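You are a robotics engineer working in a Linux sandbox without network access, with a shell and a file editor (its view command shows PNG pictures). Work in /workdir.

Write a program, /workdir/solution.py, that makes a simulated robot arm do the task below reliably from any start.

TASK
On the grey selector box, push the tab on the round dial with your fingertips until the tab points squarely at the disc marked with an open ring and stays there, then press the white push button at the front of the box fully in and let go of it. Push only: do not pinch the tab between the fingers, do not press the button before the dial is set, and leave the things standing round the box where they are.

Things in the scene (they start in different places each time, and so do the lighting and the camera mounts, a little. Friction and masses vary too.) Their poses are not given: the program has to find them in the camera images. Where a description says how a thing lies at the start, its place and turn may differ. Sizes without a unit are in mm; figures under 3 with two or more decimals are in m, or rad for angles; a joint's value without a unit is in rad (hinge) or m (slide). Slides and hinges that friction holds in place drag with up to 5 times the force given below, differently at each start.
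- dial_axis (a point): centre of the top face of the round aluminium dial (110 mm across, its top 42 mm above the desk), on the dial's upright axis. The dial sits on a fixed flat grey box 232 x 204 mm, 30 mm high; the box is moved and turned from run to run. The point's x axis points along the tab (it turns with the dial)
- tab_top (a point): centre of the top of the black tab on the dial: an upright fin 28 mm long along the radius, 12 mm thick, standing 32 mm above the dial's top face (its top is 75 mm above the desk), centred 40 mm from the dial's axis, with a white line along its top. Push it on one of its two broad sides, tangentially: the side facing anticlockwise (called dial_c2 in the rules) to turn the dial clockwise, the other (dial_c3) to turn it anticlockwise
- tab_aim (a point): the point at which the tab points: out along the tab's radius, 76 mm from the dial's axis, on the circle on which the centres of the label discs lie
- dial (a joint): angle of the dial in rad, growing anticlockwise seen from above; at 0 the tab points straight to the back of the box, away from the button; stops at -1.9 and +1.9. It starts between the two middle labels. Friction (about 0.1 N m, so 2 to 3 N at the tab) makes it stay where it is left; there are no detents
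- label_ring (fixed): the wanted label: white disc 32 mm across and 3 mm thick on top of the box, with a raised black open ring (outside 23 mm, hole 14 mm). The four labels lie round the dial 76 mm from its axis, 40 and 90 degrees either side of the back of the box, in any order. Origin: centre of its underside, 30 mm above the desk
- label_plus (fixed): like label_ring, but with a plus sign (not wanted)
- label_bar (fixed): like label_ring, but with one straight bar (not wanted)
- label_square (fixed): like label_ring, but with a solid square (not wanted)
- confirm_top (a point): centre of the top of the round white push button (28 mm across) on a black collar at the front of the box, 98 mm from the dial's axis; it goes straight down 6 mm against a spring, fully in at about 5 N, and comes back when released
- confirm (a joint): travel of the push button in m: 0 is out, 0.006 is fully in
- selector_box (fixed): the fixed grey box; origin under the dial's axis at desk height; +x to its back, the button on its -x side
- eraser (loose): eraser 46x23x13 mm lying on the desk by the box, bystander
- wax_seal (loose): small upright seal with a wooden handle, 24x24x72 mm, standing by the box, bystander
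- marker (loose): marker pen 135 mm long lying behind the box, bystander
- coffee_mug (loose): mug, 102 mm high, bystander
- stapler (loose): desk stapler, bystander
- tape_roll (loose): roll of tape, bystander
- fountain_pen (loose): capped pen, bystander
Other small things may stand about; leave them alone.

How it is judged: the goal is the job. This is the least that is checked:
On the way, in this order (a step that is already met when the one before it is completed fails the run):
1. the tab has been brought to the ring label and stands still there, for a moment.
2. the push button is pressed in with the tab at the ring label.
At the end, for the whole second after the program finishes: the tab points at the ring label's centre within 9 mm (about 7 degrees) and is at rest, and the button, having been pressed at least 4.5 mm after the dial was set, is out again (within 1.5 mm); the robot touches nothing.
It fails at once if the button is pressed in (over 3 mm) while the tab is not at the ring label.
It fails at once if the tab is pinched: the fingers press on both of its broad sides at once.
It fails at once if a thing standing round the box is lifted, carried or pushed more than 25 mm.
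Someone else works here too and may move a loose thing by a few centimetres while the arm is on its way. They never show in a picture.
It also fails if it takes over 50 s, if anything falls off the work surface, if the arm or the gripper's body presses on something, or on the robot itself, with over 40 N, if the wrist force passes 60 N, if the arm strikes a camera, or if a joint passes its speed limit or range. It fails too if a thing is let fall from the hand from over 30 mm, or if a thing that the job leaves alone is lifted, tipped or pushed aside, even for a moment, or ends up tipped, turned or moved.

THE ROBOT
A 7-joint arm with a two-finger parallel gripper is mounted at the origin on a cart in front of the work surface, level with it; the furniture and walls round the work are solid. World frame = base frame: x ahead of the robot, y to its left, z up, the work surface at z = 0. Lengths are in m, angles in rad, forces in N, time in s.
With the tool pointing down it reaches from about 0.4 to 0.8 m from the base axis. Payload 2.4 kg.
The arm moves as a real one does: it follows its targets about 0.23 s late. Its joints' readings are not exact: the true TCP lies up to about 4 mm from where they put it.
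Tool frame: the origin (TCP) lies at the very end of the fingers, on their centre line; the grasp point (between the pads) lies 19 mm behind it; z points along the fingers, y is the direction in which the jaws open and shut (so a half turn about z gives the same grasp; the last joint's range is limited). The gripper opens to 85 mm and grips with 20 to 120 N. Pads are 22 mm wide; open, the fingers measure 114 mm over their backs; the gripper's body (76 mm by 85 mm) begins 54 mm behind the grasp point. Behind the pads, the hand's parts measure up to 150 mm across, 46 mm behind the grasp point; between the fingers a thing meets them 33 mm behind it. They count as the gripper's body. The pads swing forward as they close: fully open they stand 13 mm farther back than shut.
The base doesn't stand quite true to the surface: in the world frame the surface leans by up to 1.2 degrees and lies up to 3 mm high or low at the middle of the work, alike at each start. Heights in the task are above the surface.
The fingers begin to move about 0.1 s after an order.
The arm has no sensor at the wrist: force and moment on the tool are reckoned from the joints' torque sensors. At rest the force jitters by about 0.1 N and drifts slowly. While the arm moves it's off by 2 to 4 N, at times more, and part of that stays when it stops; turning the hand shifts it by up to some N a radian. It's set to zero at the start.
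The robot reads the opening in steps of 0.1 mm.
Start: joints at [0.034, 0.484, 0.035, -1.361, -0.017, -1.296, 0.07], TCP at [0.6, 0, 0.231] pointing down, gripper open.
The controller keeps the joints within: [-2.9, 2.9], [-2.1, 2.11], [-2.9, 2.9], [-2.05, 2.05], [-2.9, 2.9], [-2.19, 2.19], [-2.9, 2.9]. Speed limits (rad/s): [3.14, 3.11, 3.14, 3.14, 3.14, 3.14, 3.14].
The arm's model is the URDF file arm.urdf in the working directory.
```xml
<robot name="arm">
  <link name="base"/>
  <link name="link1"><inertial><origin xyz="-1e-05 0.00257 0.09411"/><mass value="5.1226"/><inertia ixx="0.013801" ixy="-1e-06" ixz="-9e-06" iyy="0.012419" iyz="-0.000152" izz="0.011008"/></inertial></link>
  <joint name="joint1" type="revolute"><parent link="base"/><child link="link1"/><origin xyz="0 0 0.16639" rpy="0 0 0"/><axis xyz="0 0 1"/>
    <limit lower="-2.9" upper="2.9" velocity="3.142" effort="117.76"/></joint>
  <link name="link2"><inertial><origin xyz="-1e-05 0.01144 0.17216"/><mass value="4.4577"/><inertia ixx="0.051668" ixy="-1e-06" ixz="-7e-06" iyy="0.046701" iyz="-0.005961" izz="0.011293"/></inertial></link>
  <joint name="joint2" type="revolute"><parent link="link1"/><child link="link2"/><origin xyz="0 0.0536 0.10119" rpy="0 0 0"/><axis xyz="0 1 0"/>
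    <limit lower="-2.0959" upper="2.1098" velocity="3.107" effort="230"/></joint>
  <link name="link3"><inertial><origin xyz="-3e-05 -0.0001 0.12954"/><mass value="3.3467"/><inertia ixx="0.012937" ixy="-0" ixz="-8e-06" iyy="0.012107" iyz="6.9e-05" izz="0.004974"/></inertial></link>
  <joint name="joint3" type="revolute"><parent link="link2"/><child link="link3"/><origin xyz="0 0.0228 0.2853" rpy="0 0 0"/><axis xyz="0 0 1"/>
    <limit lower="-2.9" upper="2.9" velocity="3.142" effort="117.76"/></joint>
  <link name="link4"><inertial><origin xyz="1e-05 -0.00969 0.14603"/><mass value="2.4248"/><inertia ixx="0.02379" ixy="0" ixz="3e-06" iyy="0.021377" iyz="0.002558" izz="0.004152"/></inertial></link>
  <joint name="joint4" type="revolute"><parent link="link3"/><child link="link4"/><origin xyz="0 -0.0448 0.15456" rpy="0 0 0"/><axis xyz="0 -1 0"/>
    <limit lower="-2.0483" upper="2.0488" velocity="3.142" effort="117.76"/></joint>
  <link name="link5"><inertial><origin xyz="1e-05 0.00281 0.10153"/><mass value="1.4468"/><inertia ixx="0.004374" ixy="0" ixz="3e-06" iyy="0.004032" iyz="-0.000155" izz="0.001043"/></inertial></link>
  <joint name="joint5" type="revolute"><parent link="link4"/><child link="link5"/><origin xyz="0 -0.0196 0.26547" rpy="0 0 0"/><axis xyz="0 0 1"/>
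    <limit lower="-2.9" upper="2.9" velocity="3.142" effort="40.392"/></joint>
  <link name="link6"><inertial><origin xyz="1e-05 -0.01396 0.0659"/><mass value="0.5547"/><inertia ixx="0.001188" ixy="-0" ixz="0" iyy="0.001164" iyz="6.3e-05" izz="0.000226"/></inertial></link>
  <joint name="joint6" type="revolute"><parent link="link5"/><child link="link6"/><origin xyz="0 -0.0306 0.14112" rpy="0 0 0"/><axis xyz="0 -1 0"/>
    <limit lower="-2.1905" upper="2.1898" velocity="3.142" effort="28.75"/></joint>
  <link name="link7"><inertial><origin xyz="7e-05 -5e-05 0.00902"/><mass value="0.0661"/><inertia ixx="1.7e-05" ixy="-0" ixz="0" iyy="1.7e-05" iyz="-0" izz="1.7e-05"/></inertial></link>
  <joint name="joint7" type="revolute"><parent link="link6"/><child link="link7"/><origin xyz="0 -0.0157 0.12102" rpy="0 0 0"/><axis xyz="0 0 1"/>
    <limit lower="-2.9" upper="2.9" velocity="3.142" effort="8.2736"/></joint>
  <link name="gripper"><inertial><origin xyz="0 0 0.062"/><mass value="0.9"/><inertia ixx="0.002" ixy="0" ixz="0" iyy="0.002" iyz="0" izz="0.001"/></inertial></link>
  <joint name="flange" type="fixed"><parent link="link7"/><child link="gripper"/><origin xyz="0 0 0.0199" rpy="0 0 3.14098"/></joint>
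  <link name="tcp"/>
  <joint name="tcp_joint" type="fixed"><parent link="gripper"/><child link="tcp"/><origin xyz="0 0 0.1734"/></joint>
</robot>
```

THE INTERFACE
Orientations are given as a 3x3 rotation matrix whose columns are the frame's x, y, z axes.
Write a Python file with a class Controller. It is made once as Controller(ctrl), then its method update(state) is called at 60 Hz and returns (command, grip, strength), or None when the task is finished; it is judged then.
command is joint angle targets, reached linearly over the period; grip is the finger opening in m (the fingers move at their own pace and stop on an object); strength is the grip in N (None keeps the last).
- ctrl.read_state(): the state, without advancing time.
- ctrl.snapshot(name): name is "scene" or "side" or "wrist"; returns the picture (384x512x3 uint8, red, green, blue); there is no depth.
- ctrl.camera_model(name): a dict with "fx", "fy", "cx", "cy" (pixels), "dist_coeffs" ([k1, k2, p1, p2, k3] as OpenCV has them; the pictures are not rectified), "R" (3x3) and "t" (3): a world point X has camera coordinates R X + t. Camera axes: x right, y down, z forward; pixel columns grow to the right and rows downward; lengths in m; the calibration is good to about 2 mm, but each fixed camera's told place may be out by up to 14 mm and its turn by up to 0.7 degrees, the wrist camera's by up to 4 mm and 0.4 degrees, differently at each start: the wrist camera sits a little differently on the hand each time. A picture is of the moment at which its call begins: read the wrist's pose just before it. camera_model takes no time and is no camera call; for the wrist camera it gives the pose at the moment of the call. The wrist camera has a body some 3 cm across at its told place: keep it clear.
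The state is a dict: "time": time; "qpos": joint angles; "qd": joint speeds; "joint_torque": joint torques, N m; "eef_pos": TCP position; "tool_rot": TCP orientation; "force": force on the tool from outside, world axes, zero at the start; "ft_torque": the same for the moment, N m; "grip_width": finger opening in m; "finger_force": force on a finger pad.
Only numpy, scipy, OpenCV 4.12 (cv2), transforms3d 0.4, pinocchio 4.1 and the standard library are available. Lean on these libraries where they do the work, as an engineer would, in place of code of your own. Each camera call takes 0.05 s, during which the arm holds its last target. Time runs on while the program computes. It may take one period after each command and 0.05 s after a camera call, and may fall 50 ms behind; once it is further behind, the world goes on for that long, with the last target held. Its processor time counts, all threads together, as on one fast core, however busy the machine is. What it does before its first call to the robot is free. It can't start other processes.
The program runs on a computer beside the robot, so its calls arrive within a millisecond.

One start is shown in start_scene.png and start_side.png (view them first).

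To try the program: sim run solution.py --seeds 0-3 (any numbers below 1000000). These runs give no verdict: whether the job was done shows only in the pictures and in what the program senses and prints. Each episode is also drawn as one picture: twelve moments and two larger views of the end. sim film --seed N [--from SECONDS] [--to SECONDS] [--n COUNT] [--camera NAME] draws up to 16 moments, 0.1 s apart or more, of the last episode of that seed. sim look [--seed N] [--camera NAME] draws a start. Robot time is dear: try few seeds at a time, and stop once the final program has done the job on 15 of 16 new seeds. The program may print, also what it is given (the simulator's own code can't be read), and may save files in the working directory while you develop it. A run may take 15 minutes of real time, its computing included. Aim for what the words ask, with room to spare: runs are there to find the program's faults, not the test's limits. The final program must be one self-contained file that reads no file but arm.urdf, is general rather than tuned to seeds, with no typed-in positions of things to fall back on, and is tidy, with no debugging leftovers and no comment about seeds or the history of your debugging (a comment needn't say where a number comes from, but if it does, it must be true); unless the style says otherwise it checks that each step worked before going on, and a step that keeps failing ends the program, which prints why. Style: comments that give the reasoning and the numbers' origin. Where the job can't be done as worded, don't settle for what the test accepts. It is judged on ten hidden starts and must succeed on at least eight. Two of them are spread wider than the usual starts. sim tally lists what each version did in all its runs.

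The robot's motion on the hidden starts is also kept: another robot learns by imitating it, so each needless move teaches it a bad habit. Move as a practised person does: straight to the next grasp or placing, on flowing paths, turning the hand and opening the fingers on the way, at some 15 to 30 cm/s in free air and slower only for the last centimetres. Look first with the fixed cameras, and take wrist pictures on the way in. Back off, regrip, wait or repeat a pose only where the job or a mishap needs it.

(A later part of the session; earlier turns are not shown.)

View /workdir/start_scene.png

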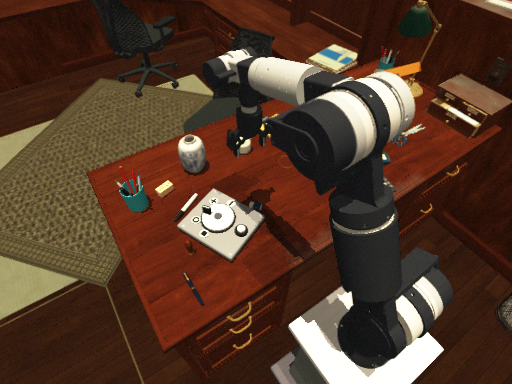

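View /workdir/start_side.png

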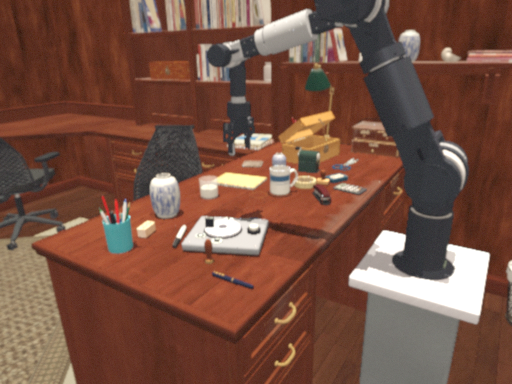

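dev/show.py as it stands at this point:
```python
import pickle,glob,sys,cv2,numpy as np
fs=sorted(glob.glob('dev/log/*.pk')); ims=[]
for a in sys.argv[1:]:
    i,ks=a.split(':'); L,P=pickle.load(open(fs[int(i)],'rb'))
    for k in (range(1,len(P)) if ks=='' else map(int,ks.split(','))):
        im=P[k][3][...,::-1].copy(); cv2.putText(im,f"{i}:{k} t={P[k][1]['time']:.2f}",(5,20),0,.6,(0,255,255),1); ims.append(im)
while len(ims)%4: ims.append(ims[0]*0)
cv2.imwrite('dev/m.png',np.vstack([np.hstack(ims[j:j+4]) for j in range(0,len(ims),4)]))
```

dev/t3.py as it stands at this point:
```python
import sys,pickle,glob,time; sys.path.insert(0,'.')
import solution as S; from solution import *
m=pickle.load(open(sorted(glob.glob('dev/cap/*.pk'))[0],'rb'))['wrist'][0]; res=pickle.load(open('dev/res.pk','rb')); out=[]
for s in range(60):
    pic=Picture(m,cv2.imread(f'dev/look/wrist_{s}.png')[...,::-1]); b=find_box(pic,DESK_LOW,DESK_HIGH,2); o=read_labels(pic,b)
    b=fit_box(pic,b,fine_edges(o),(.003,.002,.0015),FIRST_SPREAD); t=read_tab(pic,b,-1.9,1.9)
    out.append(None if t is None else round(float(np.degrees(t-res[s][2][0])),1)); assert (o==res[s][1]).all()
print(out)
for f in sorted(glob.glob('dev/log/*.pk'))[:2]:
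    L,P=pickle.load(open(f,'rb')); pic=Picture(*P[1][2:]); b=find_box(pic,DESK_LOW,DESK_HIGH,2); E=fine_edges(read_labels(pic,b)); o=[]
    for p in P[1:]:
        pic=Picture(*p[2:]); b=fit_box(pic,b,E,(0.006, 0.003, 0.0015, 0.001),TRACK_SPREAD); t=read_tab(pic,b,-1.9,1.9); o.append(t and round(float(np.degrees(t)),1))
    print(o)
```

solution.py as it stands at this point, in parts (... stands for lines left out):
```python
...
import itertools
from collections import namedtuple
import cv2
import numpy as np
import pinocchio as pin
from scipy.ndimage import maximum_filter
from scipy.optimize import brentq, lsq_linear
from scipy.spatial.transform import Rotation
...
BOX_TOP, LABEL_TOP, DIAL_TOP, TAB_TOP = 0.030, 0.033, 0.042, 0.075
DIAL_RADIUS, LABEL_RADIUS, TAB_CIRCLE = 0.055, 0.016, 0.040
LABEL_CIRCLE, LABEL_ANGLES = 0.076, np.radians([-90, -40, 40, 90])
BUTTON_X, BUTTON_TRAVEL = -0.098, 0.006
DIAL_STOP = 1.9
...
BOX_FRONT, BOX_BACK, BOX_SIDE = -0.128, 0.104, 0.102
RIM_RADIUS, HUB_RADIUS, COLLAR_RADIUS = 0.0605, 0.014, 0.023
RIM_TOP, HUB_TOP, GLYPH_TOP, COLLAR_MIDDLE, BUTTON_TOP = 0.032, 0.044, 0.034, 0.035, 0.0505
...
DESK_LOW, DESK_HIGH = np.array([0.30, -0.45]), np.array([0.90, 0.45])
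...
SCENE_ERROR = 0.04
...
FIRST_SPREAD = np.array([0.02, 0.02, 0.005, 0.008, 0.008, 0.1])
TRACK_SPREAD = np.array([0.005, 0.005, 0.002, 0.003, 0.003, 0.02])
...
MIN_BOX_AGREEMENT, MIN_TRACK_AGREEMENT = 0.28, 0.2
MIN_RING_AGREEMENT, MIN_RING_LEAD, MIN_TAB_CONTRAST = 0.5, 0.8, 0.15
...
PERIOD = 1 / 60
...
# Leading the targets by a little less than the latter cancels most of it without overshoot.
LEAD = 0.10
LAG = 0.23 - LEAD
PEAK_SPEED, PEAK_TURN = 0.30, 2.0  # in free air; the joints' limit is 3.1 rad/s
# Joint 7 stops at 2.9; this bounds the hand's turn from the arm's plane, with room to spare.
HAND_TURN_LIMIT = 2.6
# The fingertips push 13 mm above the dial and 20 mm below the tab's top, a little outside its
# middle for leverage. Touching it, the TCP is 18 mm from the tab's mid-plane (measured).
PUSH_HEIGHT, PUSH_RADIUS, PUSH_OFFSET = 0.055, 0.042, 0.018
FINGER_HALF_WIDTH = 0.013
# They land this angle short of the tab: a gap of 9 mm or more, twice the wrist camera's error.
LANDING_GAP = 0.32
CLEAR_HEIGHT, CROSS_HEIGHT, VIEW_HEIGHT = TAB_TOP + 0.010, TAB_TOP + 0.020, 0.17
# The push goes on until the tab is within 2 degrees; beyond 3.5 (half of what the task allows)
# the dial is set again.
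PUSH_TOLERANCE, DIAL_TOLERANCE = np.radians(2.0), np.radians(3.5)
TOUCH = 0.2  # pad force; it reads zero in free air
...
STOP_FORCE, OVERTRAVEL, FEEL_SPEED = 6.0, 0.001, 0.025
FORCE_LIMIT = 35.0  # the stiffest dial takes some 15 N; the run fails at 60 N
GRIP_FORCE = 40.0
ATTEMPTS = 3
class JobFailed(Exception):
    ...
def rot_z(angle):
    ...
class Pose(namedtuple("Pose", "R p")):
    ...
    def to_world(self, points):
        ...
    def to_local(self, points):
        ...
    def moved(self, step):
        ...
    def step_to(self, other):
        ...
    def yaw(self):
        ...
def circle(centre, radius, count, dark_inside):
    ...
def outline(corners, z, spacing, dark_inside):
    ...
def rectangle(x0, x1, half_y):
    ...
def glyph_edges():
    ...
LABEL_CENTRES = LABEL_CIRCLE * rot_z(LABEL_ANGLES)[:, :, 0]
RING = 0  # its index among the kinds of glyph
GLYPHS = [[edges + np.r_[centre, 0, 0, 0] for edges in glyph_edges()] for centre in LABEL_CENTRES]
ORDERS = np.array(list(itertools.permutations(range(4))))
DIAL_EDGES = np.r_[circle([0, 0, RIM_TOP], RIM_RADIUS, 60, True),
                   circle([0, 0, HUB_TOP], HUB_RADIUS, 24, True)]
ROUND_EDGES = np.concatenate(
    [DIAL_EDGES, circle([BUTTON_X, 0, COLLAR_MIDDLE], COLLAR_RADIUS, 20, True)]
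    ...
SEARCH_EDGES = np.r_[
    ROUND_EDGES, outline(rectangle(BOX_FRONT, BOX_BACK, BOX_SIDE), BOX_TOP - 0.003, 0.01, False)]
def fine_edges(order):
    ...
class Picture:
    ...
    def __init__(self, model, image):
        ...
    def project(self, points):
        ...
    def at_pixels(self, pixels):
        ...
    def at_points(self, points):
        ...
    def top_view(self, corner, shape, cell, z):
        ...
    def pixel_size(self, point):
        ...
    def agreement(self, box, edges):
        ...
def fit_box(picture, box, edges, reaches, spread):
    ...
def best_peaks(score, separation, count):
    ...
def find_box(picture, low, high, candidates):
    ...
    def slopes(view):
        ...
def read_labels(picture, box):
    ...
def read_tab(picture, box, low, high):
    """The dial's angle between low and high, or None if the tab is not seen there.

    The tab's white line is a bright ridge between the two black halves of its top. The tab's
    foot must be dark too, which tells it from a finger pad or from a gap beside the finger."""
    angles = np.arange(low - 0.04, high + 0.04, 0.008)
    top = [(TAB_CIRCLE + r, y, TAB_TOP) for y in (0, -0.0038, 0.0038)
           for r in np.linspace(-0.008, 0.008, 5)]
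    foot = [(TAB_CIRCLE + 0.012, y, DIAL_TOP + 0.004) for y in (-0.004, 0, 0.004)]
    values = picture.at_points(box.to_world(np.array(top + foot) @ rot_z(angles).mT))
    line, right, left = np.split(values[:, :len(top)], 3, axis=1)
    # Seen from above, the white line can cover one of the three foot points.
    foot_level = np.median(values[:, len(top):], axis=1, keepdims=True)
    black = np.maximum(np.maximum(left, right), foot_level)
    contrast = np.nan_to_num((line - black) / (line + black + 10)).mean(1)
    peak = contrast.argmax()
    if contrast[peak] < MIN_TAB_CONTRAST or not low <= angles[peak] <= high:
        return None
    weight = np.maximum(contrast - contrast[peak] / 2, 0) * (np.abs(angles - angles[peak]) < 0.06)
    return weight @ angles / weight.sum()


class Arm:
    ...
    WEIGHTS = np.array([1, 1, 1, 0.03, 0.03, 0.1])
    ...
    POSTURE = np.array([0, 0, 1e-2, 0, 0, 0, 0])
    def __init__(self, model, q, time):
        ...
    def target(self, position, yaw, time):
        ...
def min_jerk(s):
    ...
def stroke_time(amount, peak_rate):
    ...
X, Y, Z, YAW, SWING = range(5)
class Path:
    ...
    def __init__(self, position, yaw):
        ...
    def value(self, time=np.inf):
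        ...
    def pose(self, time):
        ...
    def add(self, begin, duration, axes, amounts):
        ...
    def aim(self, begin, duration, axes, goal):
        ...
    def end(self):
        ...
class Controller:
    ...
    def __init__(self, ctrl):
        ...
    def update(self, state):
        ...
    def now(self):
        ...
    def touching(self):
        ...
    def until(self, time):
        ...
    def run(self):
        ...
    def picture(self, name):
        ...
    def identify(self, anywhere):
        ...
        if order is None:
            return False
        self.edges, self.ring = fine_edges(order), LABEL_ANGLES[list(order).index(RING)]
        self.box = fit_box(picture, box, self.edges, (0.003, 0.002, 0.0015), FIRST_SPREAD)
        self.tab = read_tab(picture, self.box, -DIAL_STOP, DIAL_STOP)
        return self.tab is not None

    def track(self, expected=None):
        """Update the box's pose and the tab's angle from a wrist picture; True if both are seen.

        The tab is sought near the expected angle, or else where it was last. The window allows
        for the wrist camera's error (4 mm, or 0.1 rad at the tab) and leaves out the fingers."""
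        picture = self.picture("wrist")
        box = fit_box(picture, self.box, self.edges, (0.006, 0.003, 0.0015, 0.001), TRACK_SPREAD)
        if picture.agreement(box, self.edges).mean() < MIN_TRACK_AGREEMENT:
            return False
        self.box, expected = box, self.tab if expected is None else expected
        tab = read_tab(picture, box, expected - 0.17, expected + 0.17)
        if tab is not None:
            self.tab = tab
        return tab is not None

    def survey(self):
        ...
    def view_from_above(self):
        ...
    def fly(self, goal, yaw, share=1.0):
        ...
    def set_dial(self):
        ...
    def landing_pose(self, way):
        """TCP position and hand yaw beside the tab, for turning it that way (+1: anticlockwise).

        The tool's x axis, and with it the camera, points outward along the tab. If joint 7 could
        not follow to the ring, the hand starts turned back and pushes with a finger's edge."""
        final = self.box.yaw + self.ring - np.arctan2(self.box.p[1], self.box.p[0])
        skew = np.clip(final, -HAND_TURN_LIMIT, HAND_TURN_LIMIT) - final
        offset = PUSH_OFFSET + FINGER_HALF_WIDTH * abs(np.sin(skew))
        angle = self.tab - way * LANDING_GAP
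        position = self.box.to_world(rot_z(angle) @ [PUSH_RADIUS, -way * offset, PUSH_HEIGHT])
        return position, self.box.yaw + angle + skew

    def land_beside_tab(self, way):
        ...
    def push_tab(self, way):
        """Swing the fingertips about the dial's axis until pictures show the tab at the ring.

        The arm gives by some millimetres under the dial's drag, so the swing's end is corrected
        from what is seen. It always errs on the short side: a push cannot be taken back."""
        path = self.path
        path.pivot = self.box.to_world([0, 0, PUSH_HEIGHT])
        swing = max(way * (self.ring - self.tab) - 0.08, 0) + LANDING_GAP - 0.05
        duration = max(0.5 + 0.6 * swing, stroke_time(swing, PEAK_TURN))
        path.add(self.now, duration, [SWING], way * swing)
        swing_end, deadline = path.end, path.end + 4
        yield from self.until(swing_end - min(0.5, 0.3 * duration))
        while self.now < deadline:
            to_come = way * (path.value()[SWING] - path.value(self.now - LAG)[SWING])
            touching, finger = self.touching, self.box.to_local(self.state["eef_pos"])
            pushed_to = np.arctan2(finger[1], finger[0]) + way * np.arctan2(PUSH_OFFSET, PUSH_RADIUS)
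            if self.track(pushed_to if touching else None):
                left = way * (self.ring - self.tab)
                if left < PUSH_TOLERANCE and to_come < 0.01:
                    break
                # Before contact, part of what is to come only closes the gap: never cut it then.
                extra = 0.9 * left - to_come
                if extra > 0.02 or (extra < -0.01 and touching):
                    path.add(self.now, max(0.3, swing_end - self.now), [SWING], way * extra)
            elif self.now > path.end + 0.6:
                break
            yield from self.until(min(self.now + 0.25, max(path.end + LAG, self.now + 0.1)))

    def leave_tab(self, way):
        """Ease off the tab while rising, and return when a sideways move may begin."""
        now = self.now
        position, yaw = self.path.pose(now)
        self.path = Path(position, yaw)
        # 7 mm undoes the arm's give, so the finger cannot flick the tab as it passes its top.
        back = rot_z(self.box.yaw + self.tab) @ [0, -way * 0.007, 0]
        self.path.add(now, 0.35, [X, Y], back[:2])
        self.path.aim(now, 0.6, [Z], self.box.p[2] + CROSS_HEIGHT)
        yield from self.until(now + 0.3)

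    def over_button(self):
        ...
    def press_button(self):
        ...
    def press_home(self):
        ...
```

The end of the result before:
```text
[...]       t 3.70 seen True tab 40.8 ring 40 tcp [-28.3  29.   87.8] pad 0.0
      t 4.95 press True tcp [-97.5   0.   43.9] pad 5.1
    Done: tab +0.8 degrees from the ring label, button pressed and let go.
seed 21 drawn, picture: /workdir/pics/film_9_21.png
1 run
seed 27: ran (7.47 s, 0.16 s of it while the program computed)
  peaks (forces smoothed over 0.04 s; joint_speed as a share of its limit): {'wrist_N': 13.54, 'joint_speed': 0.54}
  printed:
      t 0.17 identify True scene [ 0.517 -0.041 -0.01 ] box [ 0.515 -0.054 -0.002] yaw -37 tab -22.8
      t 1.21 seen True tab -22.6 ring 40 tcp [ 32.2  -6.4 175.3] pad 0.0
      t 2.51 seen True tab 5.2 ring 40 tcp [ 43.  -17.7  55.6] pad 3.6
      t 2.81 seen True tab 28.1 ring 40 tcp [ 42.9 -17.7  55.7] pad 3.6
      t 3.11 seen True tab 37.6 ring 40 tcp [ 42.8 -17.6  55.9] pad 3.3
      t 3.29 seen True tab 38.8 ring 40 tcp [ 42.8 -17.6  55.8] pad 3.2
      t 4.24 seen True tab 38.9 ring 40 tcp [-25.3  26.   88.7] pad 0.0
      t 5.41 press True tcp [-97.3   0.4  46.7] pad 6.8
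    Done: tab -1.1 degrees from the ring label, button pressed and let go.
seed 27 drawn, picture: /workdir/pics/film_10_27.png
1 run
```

```bash
cd /workdir; sed -i 's/0.055, 0.042, 0.018/0.055, 0.042, 0.020/; s/the TCP is 18 mm from/the TCP is 20 mm from/' solution.py
cat solution.py dev/wrap.py > dev/fault2.py; echo "HAND_TURN_LIMIT=1.8" >> dev/fault2.py; sim run dev/fault2.py --seeds 33; sim run solution.py --seeds 100-103
```

```text
seed 33: ran (13.57 s, 0.14 s of it while the program computed)
  peaks (forces smoothed over 0.04 s; joint_speed as a share of its limit): {'wrist_N': 16.07, 'joint_speed': 0.57}
  printed:
      t 0.10 identify True scene [ 0.604  0.109 -0.002] box [0.618 0.124 0.001] yaw -26 tab 21.4
      t 0.83 seen True tab 21.8 ring -90 tcp [ 20.6 -20.  202.2] pad 0.0
      t 2.75 seen False tab 21.8 ring -90 tcp [ 37.6 -32.5  56.3] pad 5.4
      t 3.05 seen False tab 21.8 ring -90 tcp [ 24.9 -42.4  56.7] pad 5.1
      t 3.35 seen False tab 21.8 ring -90 tcp [ 21.4 -44.2  56.5] pad 4.9
      t 3.50 seen False tab 21.8 ring -90 tcp [ 21.3 -44.3  56.5] pad 4.9
      t 3.65 seen False tab 21.8 ring -90 tcp [ 21.4 -44.3  56.6] pad 4.9
      t 3.82 seen False tab 21.8 ring -90 tcp [ 21.4 -44.3  56.5] pad 4.9
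      t 4.60 seen False tab 21.8 ring -90 tcp [ 17.4 -33.3  94.2] pad 0.0
      t 5.00 identify True scene [0.615 0.121 0.   ] box [0.615 0.121 0.001] yaw -26 tab -67.9
      t 5.22 seen True tab -67.7 ring -90 tcp [ 19.1   4.8 126.5] pad 0.0
      t 6.22 seen False tab -67.7 ring -90 tcp [40.6 24.6 56. ] pad 0.0
      t 6.52 seen False tab -67.7 ring -90 tcp [44.4 18.8 56.6] pad 4.3
      t 6.67 seen False tab -67.7 ring -90 tcp [44.7 18.4 56.7] pad 4.3
      t 6.82 seen False tab -67.7 ring -90 tcp [44.8 18.4 56.6] pad 4.3
      t 6.97 seen False tab -67.7 ring -90 tcp [44.8 18.3 56.6] pad 4.3
      t 7.12 seen False tab -67.7 ring -90 tcp [44.8 18.3 56.6] pad 4.3
      t 7.90 seen True tab -69.8 ring -90 tcp [44.9 24.3 95. ] pad 0.0
      t 8.35 seen True tab -69.4 ring -90 tcp [41.  29.7 96.1] pad 0.0
      t 9.33 seen False tab -69.4 ring -90 tcp [40.4 24.6 53.8] pad 0.0
      t 9.63 seen False tab -69.4 ring -90 tcp [44.2 18.9 54.2] pad 4.3
      t 9.78 seen False tab -69.4 ring -90 tcp [44.5 18.5 54.3] pad 4.3
      t 9.93 seen False tab -69.4 ring -90 tcp [44.5 18.5 54.3] pad 4.3
      t 10.08 seen False tab -69.4 ring -90 tcp [44.5 18.5 54.4] pad 4.3
      t 10.23 seen False tab -69.4 ring -90 tcp [44.5 18.5 54.4] pad 4.3
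      t 11.02 seen True tab -71.4 ring -90 tcp [44.7 25.2 94.8] pad 0.0
    Giving up: the tab is still 19 degrees from the ring label after 3 pushes.
seed 33 drawn, picture: /workdir/pics/film_11_33.png
1 run
seed 100: ran (8.59 s, 0.07 s of it while the program computed)
  peaks (forces smoothed over 0.04 s; joint_speed as a share of its limit): {'wrist_N': 11.87, 'joint_speed': 0.63}
  printed:
    Done: tab +0.6 degrees from the ring label, button pressed and let go.
seed 101: ran (7.14 s, 0.06 s of it while the program computed)
  peaks (forces smoothed over 0.04 s; joint_speed as a share of its limit): {'wrist_N': 15.19, 'joint_speed': 0.52}
  printed:
    Done: tab -1.1 degrees from the ring label, button pressed and let go.
seed 102: ran (6.97 s, 0.05 s of it while the program computed)
  peaks (forces smoothed over 0.04 s; joint_speed as a share of its limit): {'wrist_N': 15.57, 'joint_speed': 0.56}
  printed:
    Done: tab -0.4 degrees from the ring label, button pressed and let go.
seed 103: ran (6.67 s, 0.07 s of it while the program computed)
  peaks (forces smoothed over 0.04 s; joint_speed as a share of its limit): {'wrist_N': 15.61, 'joint_speed': 0.55}
  printed:
    Done: tab +0.6 degrees from the ring label, button pressed and let go.
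seed 100 drawn, picture: /workdir/pics/film_15_100.png
seed 101 drawn, picture: /workdir/pics/film_15_101.png
seed 102 drawn, picture: /workdir/pics/film_15_102.png
seed 103 drawn, picture: /workdir/pics/film_15_103.png
4 run
```

```bash
cd /workdir; python dev/show.py -1:3,5,9,10,12,13,18,20
```

View /workdir/dev/m.png

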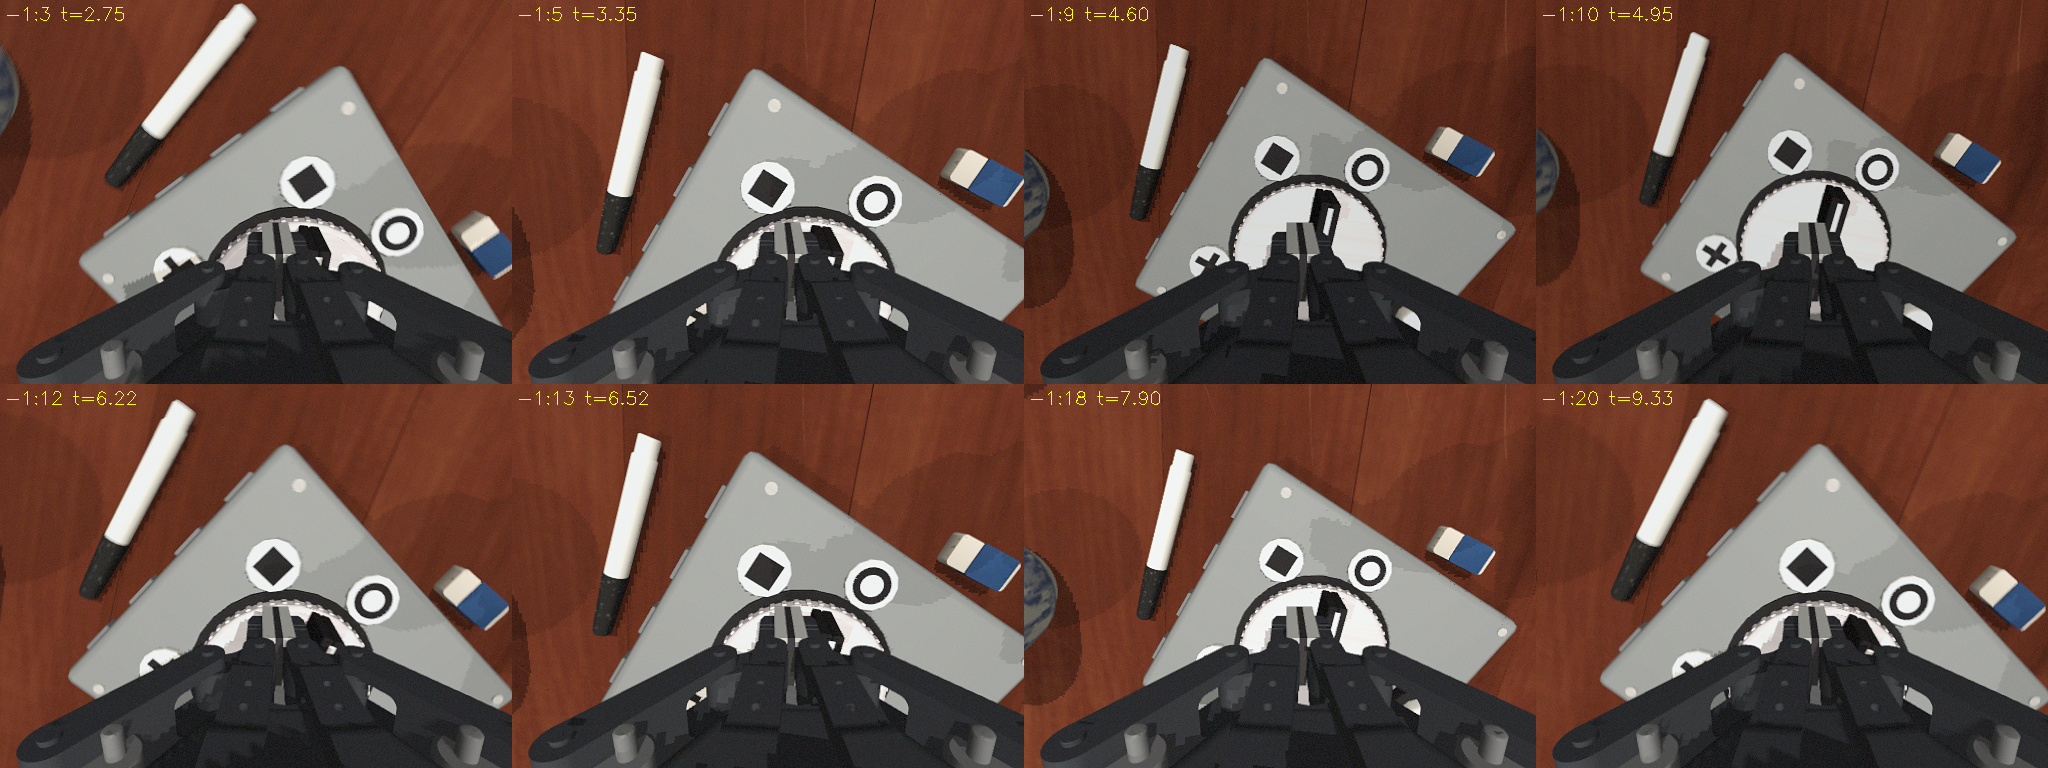

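```bash
cd /workdir; python - <<'E'
s=open('solution.py').read()
def rep(a,b):
    global s
    assert s.count(a)==1,a; s=s.replace(a,b)
rep("""foot must be dark too, which tells it from a finger pad or from a gap beside the finger.\"\"\"""",
"""foot must be dark too, which tells it from a finger pad or from a gap beside the finger. The
    line's outer part is used, as a knuckle may hide the rest.\"\"\"""")
rep("np.linspace(-0.008, 0.008, 5)","np.linspace(-0.003, 0.009, 5)")
rep("FINGER_HALF_WIDTH = 0.013\n","")
rep('''    def track(self, expected=None):
        """Update the box's pose and the tab's angle from a wrist picture; True if both are seen.

        The tab is sought near the expected angle, or else where it was last. The window allows
        for the wrist camera's error (4 mm, or 0.1 rad at the tab) and leaves out the fingers."""
''','''    def finger_angle(self):
        """The TCP's bearing from the dial's axis, measured like the dial's angle."""
        x, y, _ = self.box.to_local(self.state["eef_pos"])
        return np.arctan2(y, x)

    def track(self, ahead=None):
        """Update the box's pose and the tab's angle from a wrist picture; True if both are seen.

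        The tab is sought where it was last or, while it is being pushed, that angle ahead of the
        fingers. The window, 7 mm either way at the tab, leaves out the fingers themselves."""
''')
rep("        self.box, expected = box, self.tab if expected is None else expected\n","        self.box = box\n        expected = self.tab if ahead is None else self.finger_angle() + ahead\n")
rep("""not follow to the ring, the hand starts turned back and pushes with a finger's edge.\"\"\"""",
"""not follow to the ring, the hand is held turned back throughout, and a little further in
        so that the camera still sees the tab.\"\"\"""")
rep("        offset = PUSH_OFFSET + FINGER_HALF_WIDTH * abs(np.sin(skew))\n","        radius = PUSH_RADIUS - PUSH_OFFSET * abs(np.sin(skew)) / 2\n")
rep("[PUSH_RADIUS, -way * offset, PUSH_HEIGHT]","[radius, -way * PUSH_OFFSET, PUSH_HEIGHT]")
a=s.index("        yield from self.until(swing_end - min"); b=s.index("    def leave_tab")
s=s[:a]+'''        next_look = swing_end - min(0.5, 0.3 * duration)
        ahead = None  # angle from the fingers to the tab they push, known from the first touch on
        while self.now < deadline:
            yield from self.until(self.now)
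            if self.touching and ahead is None:
                ahead = self.tab - self.finger_angle()
            if self.now < next_look:
                continue
            to_come = way * (path.value()[SWING] - path.value(self.now - LAG)[SWING])
            seen = self.track(ahead)
            if self.touching and seen:
                ahead = self.tab - self.finger_angle()
            elif self.touching:  # go by feel; the dial is checked by sight afterwards in any case
                self.tab = self.finger_angle() + ahead
            left = way * (self.ring - self.tab)
            if left < PUSH_TOLERANCE and to_come < 0.01:
                return
            # Before contact, part of what is to come only closes the gap: never cut it then.
            extra = 0.9 * left - to_come
            if extra > 0.02 or (extra < -0.01 and self.touching):
                path.add(self.now, max(0.3, swing_end - self.now), [SWING], way * extra)
            next_look = np.clip(path.end + LAG, self.now + 0.1, self.now + 0.25)

'''+s[b:]
rep("seen = self.track(ahead)","seen = self.track(ahead if self.touching else None)")
open('solution.py','w').write(s)
E
python dev/t3.py
cat solution.py dev/wrap.py > dev/fault2.py; echo "HAND_TURN_LIMIT=1.8" >> dev/fault2.py; sim run dev/fault2.py --seeds 33
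cat solution.py dev/wrap.py > dev/fault3.py; cat >> dev/fault3.py <<'E'
    def push_tab(s,way):
        global MIN_TAB_CONTRAST
        MIN_TAB_CONTRAST=9
        yield from super().push_tab(way)
        MIN_TAB_CONTRAST=.15
E
sim run dev/fault3.py --seeds 9
```

```text
[-0.2, 0.6, -0.3, 0.1, -0.2, 0.6, 0.5, 0.8, 0.5, 0.1, -0.4, 0.0, 0.8, 0.6, -0.3, -0.2, 0.6, -0.0, 0.2, -0.1, -0.2, 0.7, 0.4, 0.7, 0.2, 0.3, 0.3, -0.5, 0.4, 0.5, 0.4, -0.3, 0.3, 0.5, 0.6, 0.5, 0.4, -0.2, -0.3, 0.2, -0.0, 0.4, 0.3, -0.0, 0.7, -0.1, 0.8, -0.6, 0.1, 0.2, 0.6, 0.7, 0.2, 0.9, 1.0, 0.7, 0.4, 0.6, 0.7, -0.2]
[8.2, 8.1, 8.1, 8.1, 8.2, 8.1, 8.0, 10.3, 18.9, 25.4, 27.3, 27.3, 27.3, 27.7, 35.5, 39.8, 40.2, 40.4, 40.2, None, None, 40.5]
[-0.6, -0.8, -0.7, -0.7, -0.7, -0.7, -0.7, -25.0, -63.1, -90.8, -97.0, -97.5, -97.5, -97.5, -97.5, -97.2, -97.3, -97.2, -97.1, -97.1, -97.2, -97.1, -97.1]
seed 33: ran (7.88 s)
  peaks (forces smoothed over 0.04 s; joint_speed as a share of its limit): {'wrist_N': 18.73, 'joint_speed': 0.57}
  printed:
      t 0.10 identify True scene [ 0.604  0.109 -0.002] box [0.618 0.124 0.001] yaw -26 tab 21.4
      t 0.78 seen True tab 21.6 ring -90 tcp [ 17.4 -31.1 204.1] pad 0.0
      t 2.70 seen True tab -48.3 ring -90 tcp [39.5 20.  56. ] pad 6.2
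      t 3.00 seen True tab -69.8 ring -90 tcp [39.2 19.9 56.1] pad 6.3
      t 3.30 seen True tab -87.4 ring -90 tcp [39.  19.8 55.7] pad 5.4
      t 3.60 seen True tab -88.9 ring -90 tcp [39.2 19.9 55.7] pad 5.5
      t 3.90 seen True tab -90.5 ring -90 tcp [39.1 19.8 55.9] pad 5.4
      t 4.73 seen True tab -90.2 ring -90 tcp [ 18.2 -30.7  91.8] pad 0.0
      t 5.90 press True tcp [-97.4  -0.   45.5] pad 6.1
    Done: tab -0.2 degrees from the ring label, button pressed and let go.
seed 33 drawn, picture: /workdir/pics/film_16_33.png
1 run
seed 9: ran (6.75 s)
  peaks (forces smoothed over 0.04 s; joint_speed as a share of its limit): {'wrist_N': 12.72, 'joint_speed': 0.53}
  printed:
      t 0.10 identify True scene [ 0.527  0.056 -0.001] box [0.537 0.048 0.   ] yaw 20 tab 23.8
      t 0.55 seen True tab 23.6 ring 90 tcp [ 24.4 -54.  201.9] pad 0.0
      t 1.87 seen False tab 23.6 ring 90 tcp [45.9  5.8 55. ] pad 2.1
      t 2.17 seen False tab 54.4 ring 90 tcp [45.6  0.2 54.8] pad 2.0
      t 2.47 seen False tab 78.2 ring 90 tcp [ 44.  -10.3  54.6] pad 1.7
      t 2.65 seen False tab 88.7 ring 90 tcp [ 41.6 -16.5  54.5] pad 1.6
      t 3.52 seen True tab 91.8 ring 90 tcp [22.7 34.  91.5] pad 0.0
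      t 4.77 press True tcp [-97.3   0.1  43.5] pad 6.3
    Done: tab +1.8 degrees from the ring label, button pressed and let go.
seed 9 drawn, picture: /workdir/pics/film_17_9.png
1 run
```

```bash
cd /workdir; python -m pyflakes solution.py 2>/dev/null; awk 'length>100{print FILENAME": "FNR" long"}' solution.py; sim run solution.py --seeds 2000-2007 | tee dev/final_a.txt
```

```text
solution.py: 332 long
seed 2000: ran (7.37 s, 0.13 s of it while the program computed)
  peaks (forces smoothed over 0.04 s; joint_speed as a share of its limit): {'wrist_N': 15.39, 'joint_speed': 0.56}
  printed:
    Done: tab +1.8 degrees from the ring label, button pressed and let go.
seed 2001: ran (6.73 s, 0.17 s of it while the program computed)
  peaks (forces smoothed over 0.04 s; joint_speed as a share of its limit): {'wrist_N': 10.57, 'joint_speed': 0.35}
  printed:
    Done: tab +0.5 degrees from the ring label, button pressed and let go.
seed 2002: ran (7.17 s, 0.11 s of it while the program computed)
  peaks (forces smoothed over 0.04 s; joint_speed as a share of its limit): {'wrist_N': 11.81, 'joint_speed': 0.54}
  printed:
    Done: tab -0.9 degrees from the ring label, button pressed and let go.
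seed 2003: ran (7.12 s, 0.22 s of it while the program computed)
  peaks (forces smoothed over 0.04 s; joint_speed as a share of its limit): {'wrist_N': 16.6, 'joint_speed': 0.55}
  printed:
    Done: tab -0.0 degrees from the ring label, button pressed and let go.
seed 2004: ran (6.67 s, 0.05 s of it while the program computed)
  peaks (forces smoothed over 0.04 s; joint_speed as a share of its limit): {'wrist_N': 16.05, 'joint_speed': 0.55}
  printed:
    Done: tab +0.6 degrees from the ring label, button pressed and let go.
seed 2005: ran (7.37 s, 0.15 s of it while the program computed)
  peaks (forces smoothed over 0.04 s; joint_speed as a share of its limit): {'wrist_N': 12.02, 'joint_speed': 0.55}
  printed:
    Done: tab +0.9 degrees from the ring label, button pressed and let go.
seed 2006: ran (7.39 s, 0.21 s of it while the program computed)
  peaks (forces smoothed over 0.04 s; joint_speed as a share of its limit): {'wrist_N': 15.54, 'joint_speed': 0.56}
  printed:
    Done: tab +0.3 degrees from the ring label, button pressed and let go.
seed 2007: ran (7.42 s, 0.11 s of it while the program computed)
  peaks (forces smoothed over 0.04 s; joint_speed as a share of its limit): {'wrist_N': 12.41, 'joint_speed': 0.56}
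  printed:
    Done: tab +0.4 degrees from the ring label, button pressed and let go.
seed 2000 drawn, picture: /workdir/pics/film_25_2000.png
seed 2001 drawn, picture: /workdir/pics/film_25_2001.png
seed 2002 drawn, picture: /workdir/pics/film_25_2002.png
seed 2003 drawn, picture: /workdir/pics/film_25_2003.png
seed 2004 drawn, picture: /workdir/pics/film_25_2004.png
seed 2005 drawn, picture: /workdir/pics/film_25_2005.png
seed 2006 drawn, picture: /workdir/pics/film_25_2006.png
seed 2007 drawn, picture: /workdir/pics/film_25_2007.png
8 run
```

```bash
cd /workdir; sim run solution.py --seeds 2008-2015 | tee dev/final_b.txt; python - <<'E'
import cv2,glob,numpy as np
ims=[]
for s in range(2000,2016):
    im=cv2.imread(sorted(glob.glob(f'pics/film_*_{s}.png'))[-1])[675:,:600]; im=cv2.resize(im,(500,375),interpolation=cv2.INTER_AREA); cv2.putText(im,str(s),(400,20),0,.7,(0,255,255),2); ims.append(im)
cv2.imwrite('dev/m.png',np.vstack([np.hstack(ims[i:i+4]) for i in range(0,16,4)]))
ims=[]
for s in range(2000,2016):
    im=cv2.imread(sorted(glob.glob(f'pics/film_*_{s}.png'))[-1]); a=im[70:190,60:210]; b=im[520:640,960:1110]
    ims.append(cv2.resize(np.hstack([a,b]),None,fx=1.66,fy=1.66,interpolation=cv2.INTER_CUBIC))
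cv2.imwrite('dev/m2.png',np.clip(np.vstack([np.hstack(ims[i:i+4]) for i in range(0,16,4)])*1.5,0,255).astype('u1'))
E
sim tally
```

View /workdir/dev/m.png

View /workdir/dev/m2.png

```text
seed 2008: ran (7.46 s, 0.06 s of it while the program computed)
  peaks (forces smoothed over 0.04 s; joint_speed as a share of its limit): {'wrist_N': 13.53, 'joint_speed': 0.56}
  printed:
    Done: tab +1.4 degrees from the ring label, button pressed and let go.
seed 2009: ran (6.98 s)
  peaks (forces smoothed over 0.04 s; joint_speed as a share of its limit): {'wrist_N': 12.82, 'joint_speed': 0.51}
  printed:
    Done: tab +0.0 degrees from the ring label, button pressed and let go.
seed 2010: ran (7.07 s, 0.05 s of it while the program computed)
  peaks (forces smoothed over 0.04 s; joint_speed as a share of its limit): {'wrist_N': 15.14, 'joint_speed': 0.5}
  printed:
    Done: tab -1.2 degrees from the ring label, button pressed and let go.
seed 2011: ran (6.95 s, 0.05 s of it while the program computed)
  peaks (forces smoothed over 0.04 s; joint_speed as a share of its limit): {'wrist_N': 12.44, 'joint_speed': 0.41}
  printed:
    Done: tab -0.5 degrees from the ring label, button pressed and let go.
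seed 2012: ran (6.75 s)
  peaks (forces smoothed over 0.04 s; joint_speed as a share of its limit): {'wrist_N': 13.62, 'joint_speed': 0.44}
  printed:
    Done: tab -0.8 degrees from the ring label, button pressed and let go.
seed 2013: ran (7.18 s)
  peaks (forces smoothed over 0.04 s; joint_speed as a share of its limit): {'wrist_N': 13.8, 'joint_speed': 0.56}
  printed:
    Done: tab +0.3 degrees from the ring label, button pressed and let go.
seed 2014: ran (6.55 s)
  peaks (forces smoothed over 0.04 s; joint_speed as a share of its limit): {'wrist_N': 8.47, 'joint_speed': 0.34}
  printed:
    Done: tab -1.8 degrees from the ring label, button pressed and let go.
seed 2015: ran (7.0 s, 0.08 s of it while the program computed)
  peaks (forces smoothed over 0.04 s; joint_speed as a share of its limit): {'wrist_N': 17.75, 'joint_speed': 0.52}
  printed:
    Done: tab +0.9 degrees from the ring label, button pressed and let go.
seed 2008 drawn, picture: /workdir/pics/film_33_2008.png
seed 2009 drawn, picture: /workdir/pics/film_33_2009.png
seed 2010 drawn, picture: /workdir/pics/film_33_2010.png
seed 2011 drawn, picture: /workdir/pics/film_33_2011.png
seed 2012 drawn, picture: /workdir/pics/film_33_2012.png
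seed 2013 drawn, picture: /workdir/pics/film_33_2013.png
seed 2014 drawn, picture: /workdir/pics/film_33_2014.png
seed 2015 drawn, picture: /workdir/pics/film_33_2015.png
8 run
version 1, dev/cap0.py: 2 runs, on seeds 0-1; peak wrist force 0 N, highest fall 0 mm, largest shift of a thing to be left alone 0 mm
version 2, dev/probe.py: 2 runs, on seeds 0-1; peak wrist force 28 N, highest fall 0 mm, largest shift of a thing to be left alone 0 mm
version 3, dev/logged.py: 3 runs, on seeds 1-3; peak wrist force 14 N, highest fall 0 mm, largest shift of a thing to be left alone 0 mm
version 4, dev/fault1.py: 1 runs, on seeds 55; peak wrist force 16 N, highest fall 0 mm, largest shift of a thing to be left alone 0 mm
version 5, dev/fault2.py: 1 runs, on seeds 21; peak wrist force 10 N, highest fall 0 mm, largest shift of a thing to be left alone 0 mm
version 6, dev/logged.py: 1 runs, on seeds 27; peak wrist force 14 N, highest fall 0 mm, largest shift of a thing to be left alone 0 mm
version 7, dev/fault2.py: 1 runs, on seeds 33; peak wrist force 16 N, highest fall 0 mm, largest shift of a thing to be left alone 0 mm
version 8, solution.py: 4 runs, on seeds 100-103; peak wrist force 16 N, highest fall 0 mm, largest shift of a thing to be left alone 0 mm
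version 9, dev/fault2.py: 1 runs, on seeds 33; peak wrist force 19 N, highest fall 0 mm, largest shift of a thing to be left alone 0 mm
version 10, dev/fault3.py: 1 runs, on seeds 9; peak wrist force 13 N, highest fall 0 mm, largest shift of a thing to be left alone 0 mm
version 11, solution.py as it stands: 16 runs, on seeds 2000-2015; peak wrist force 18 N, highest fall 0 mm, largest shift of a thing to be left alone 0 mm
```

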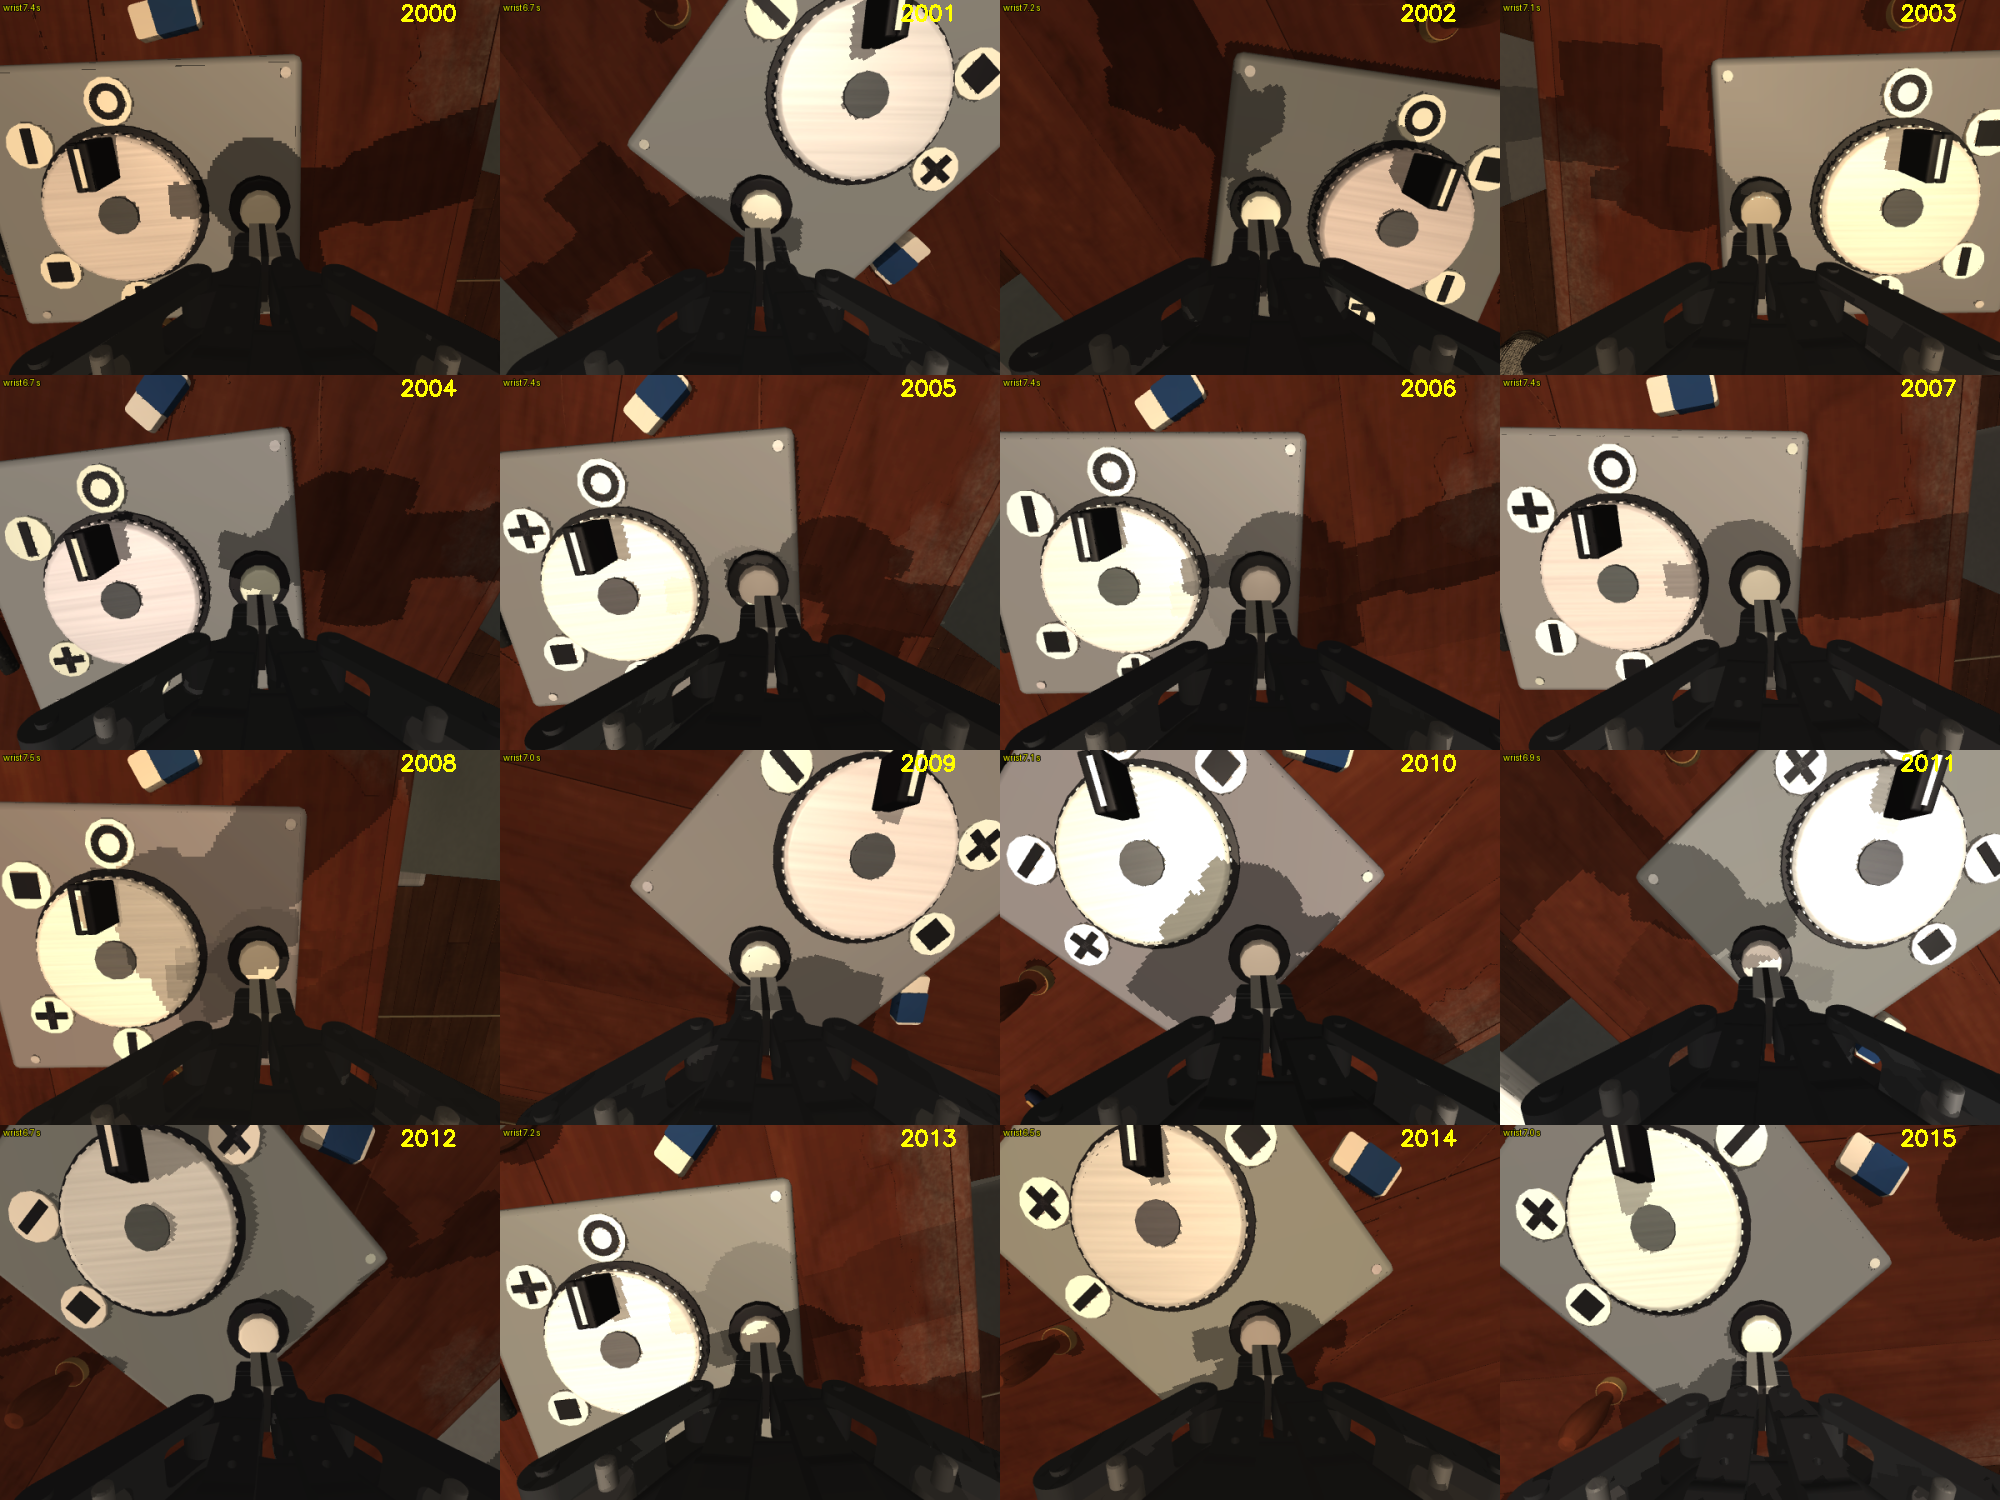

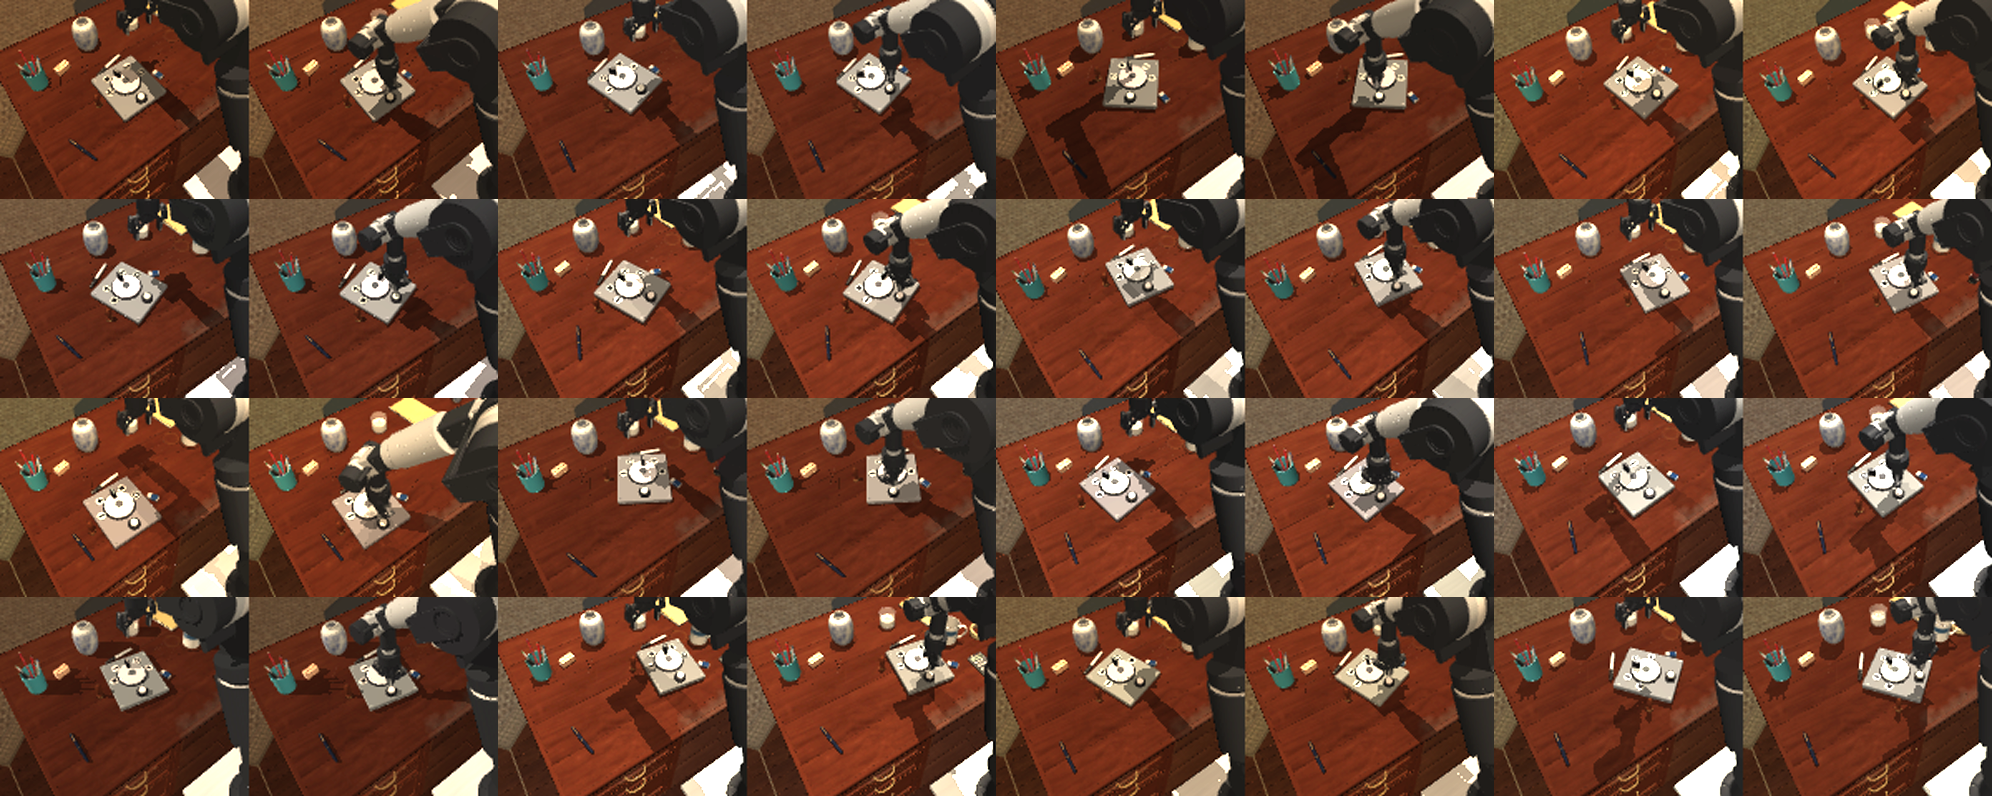

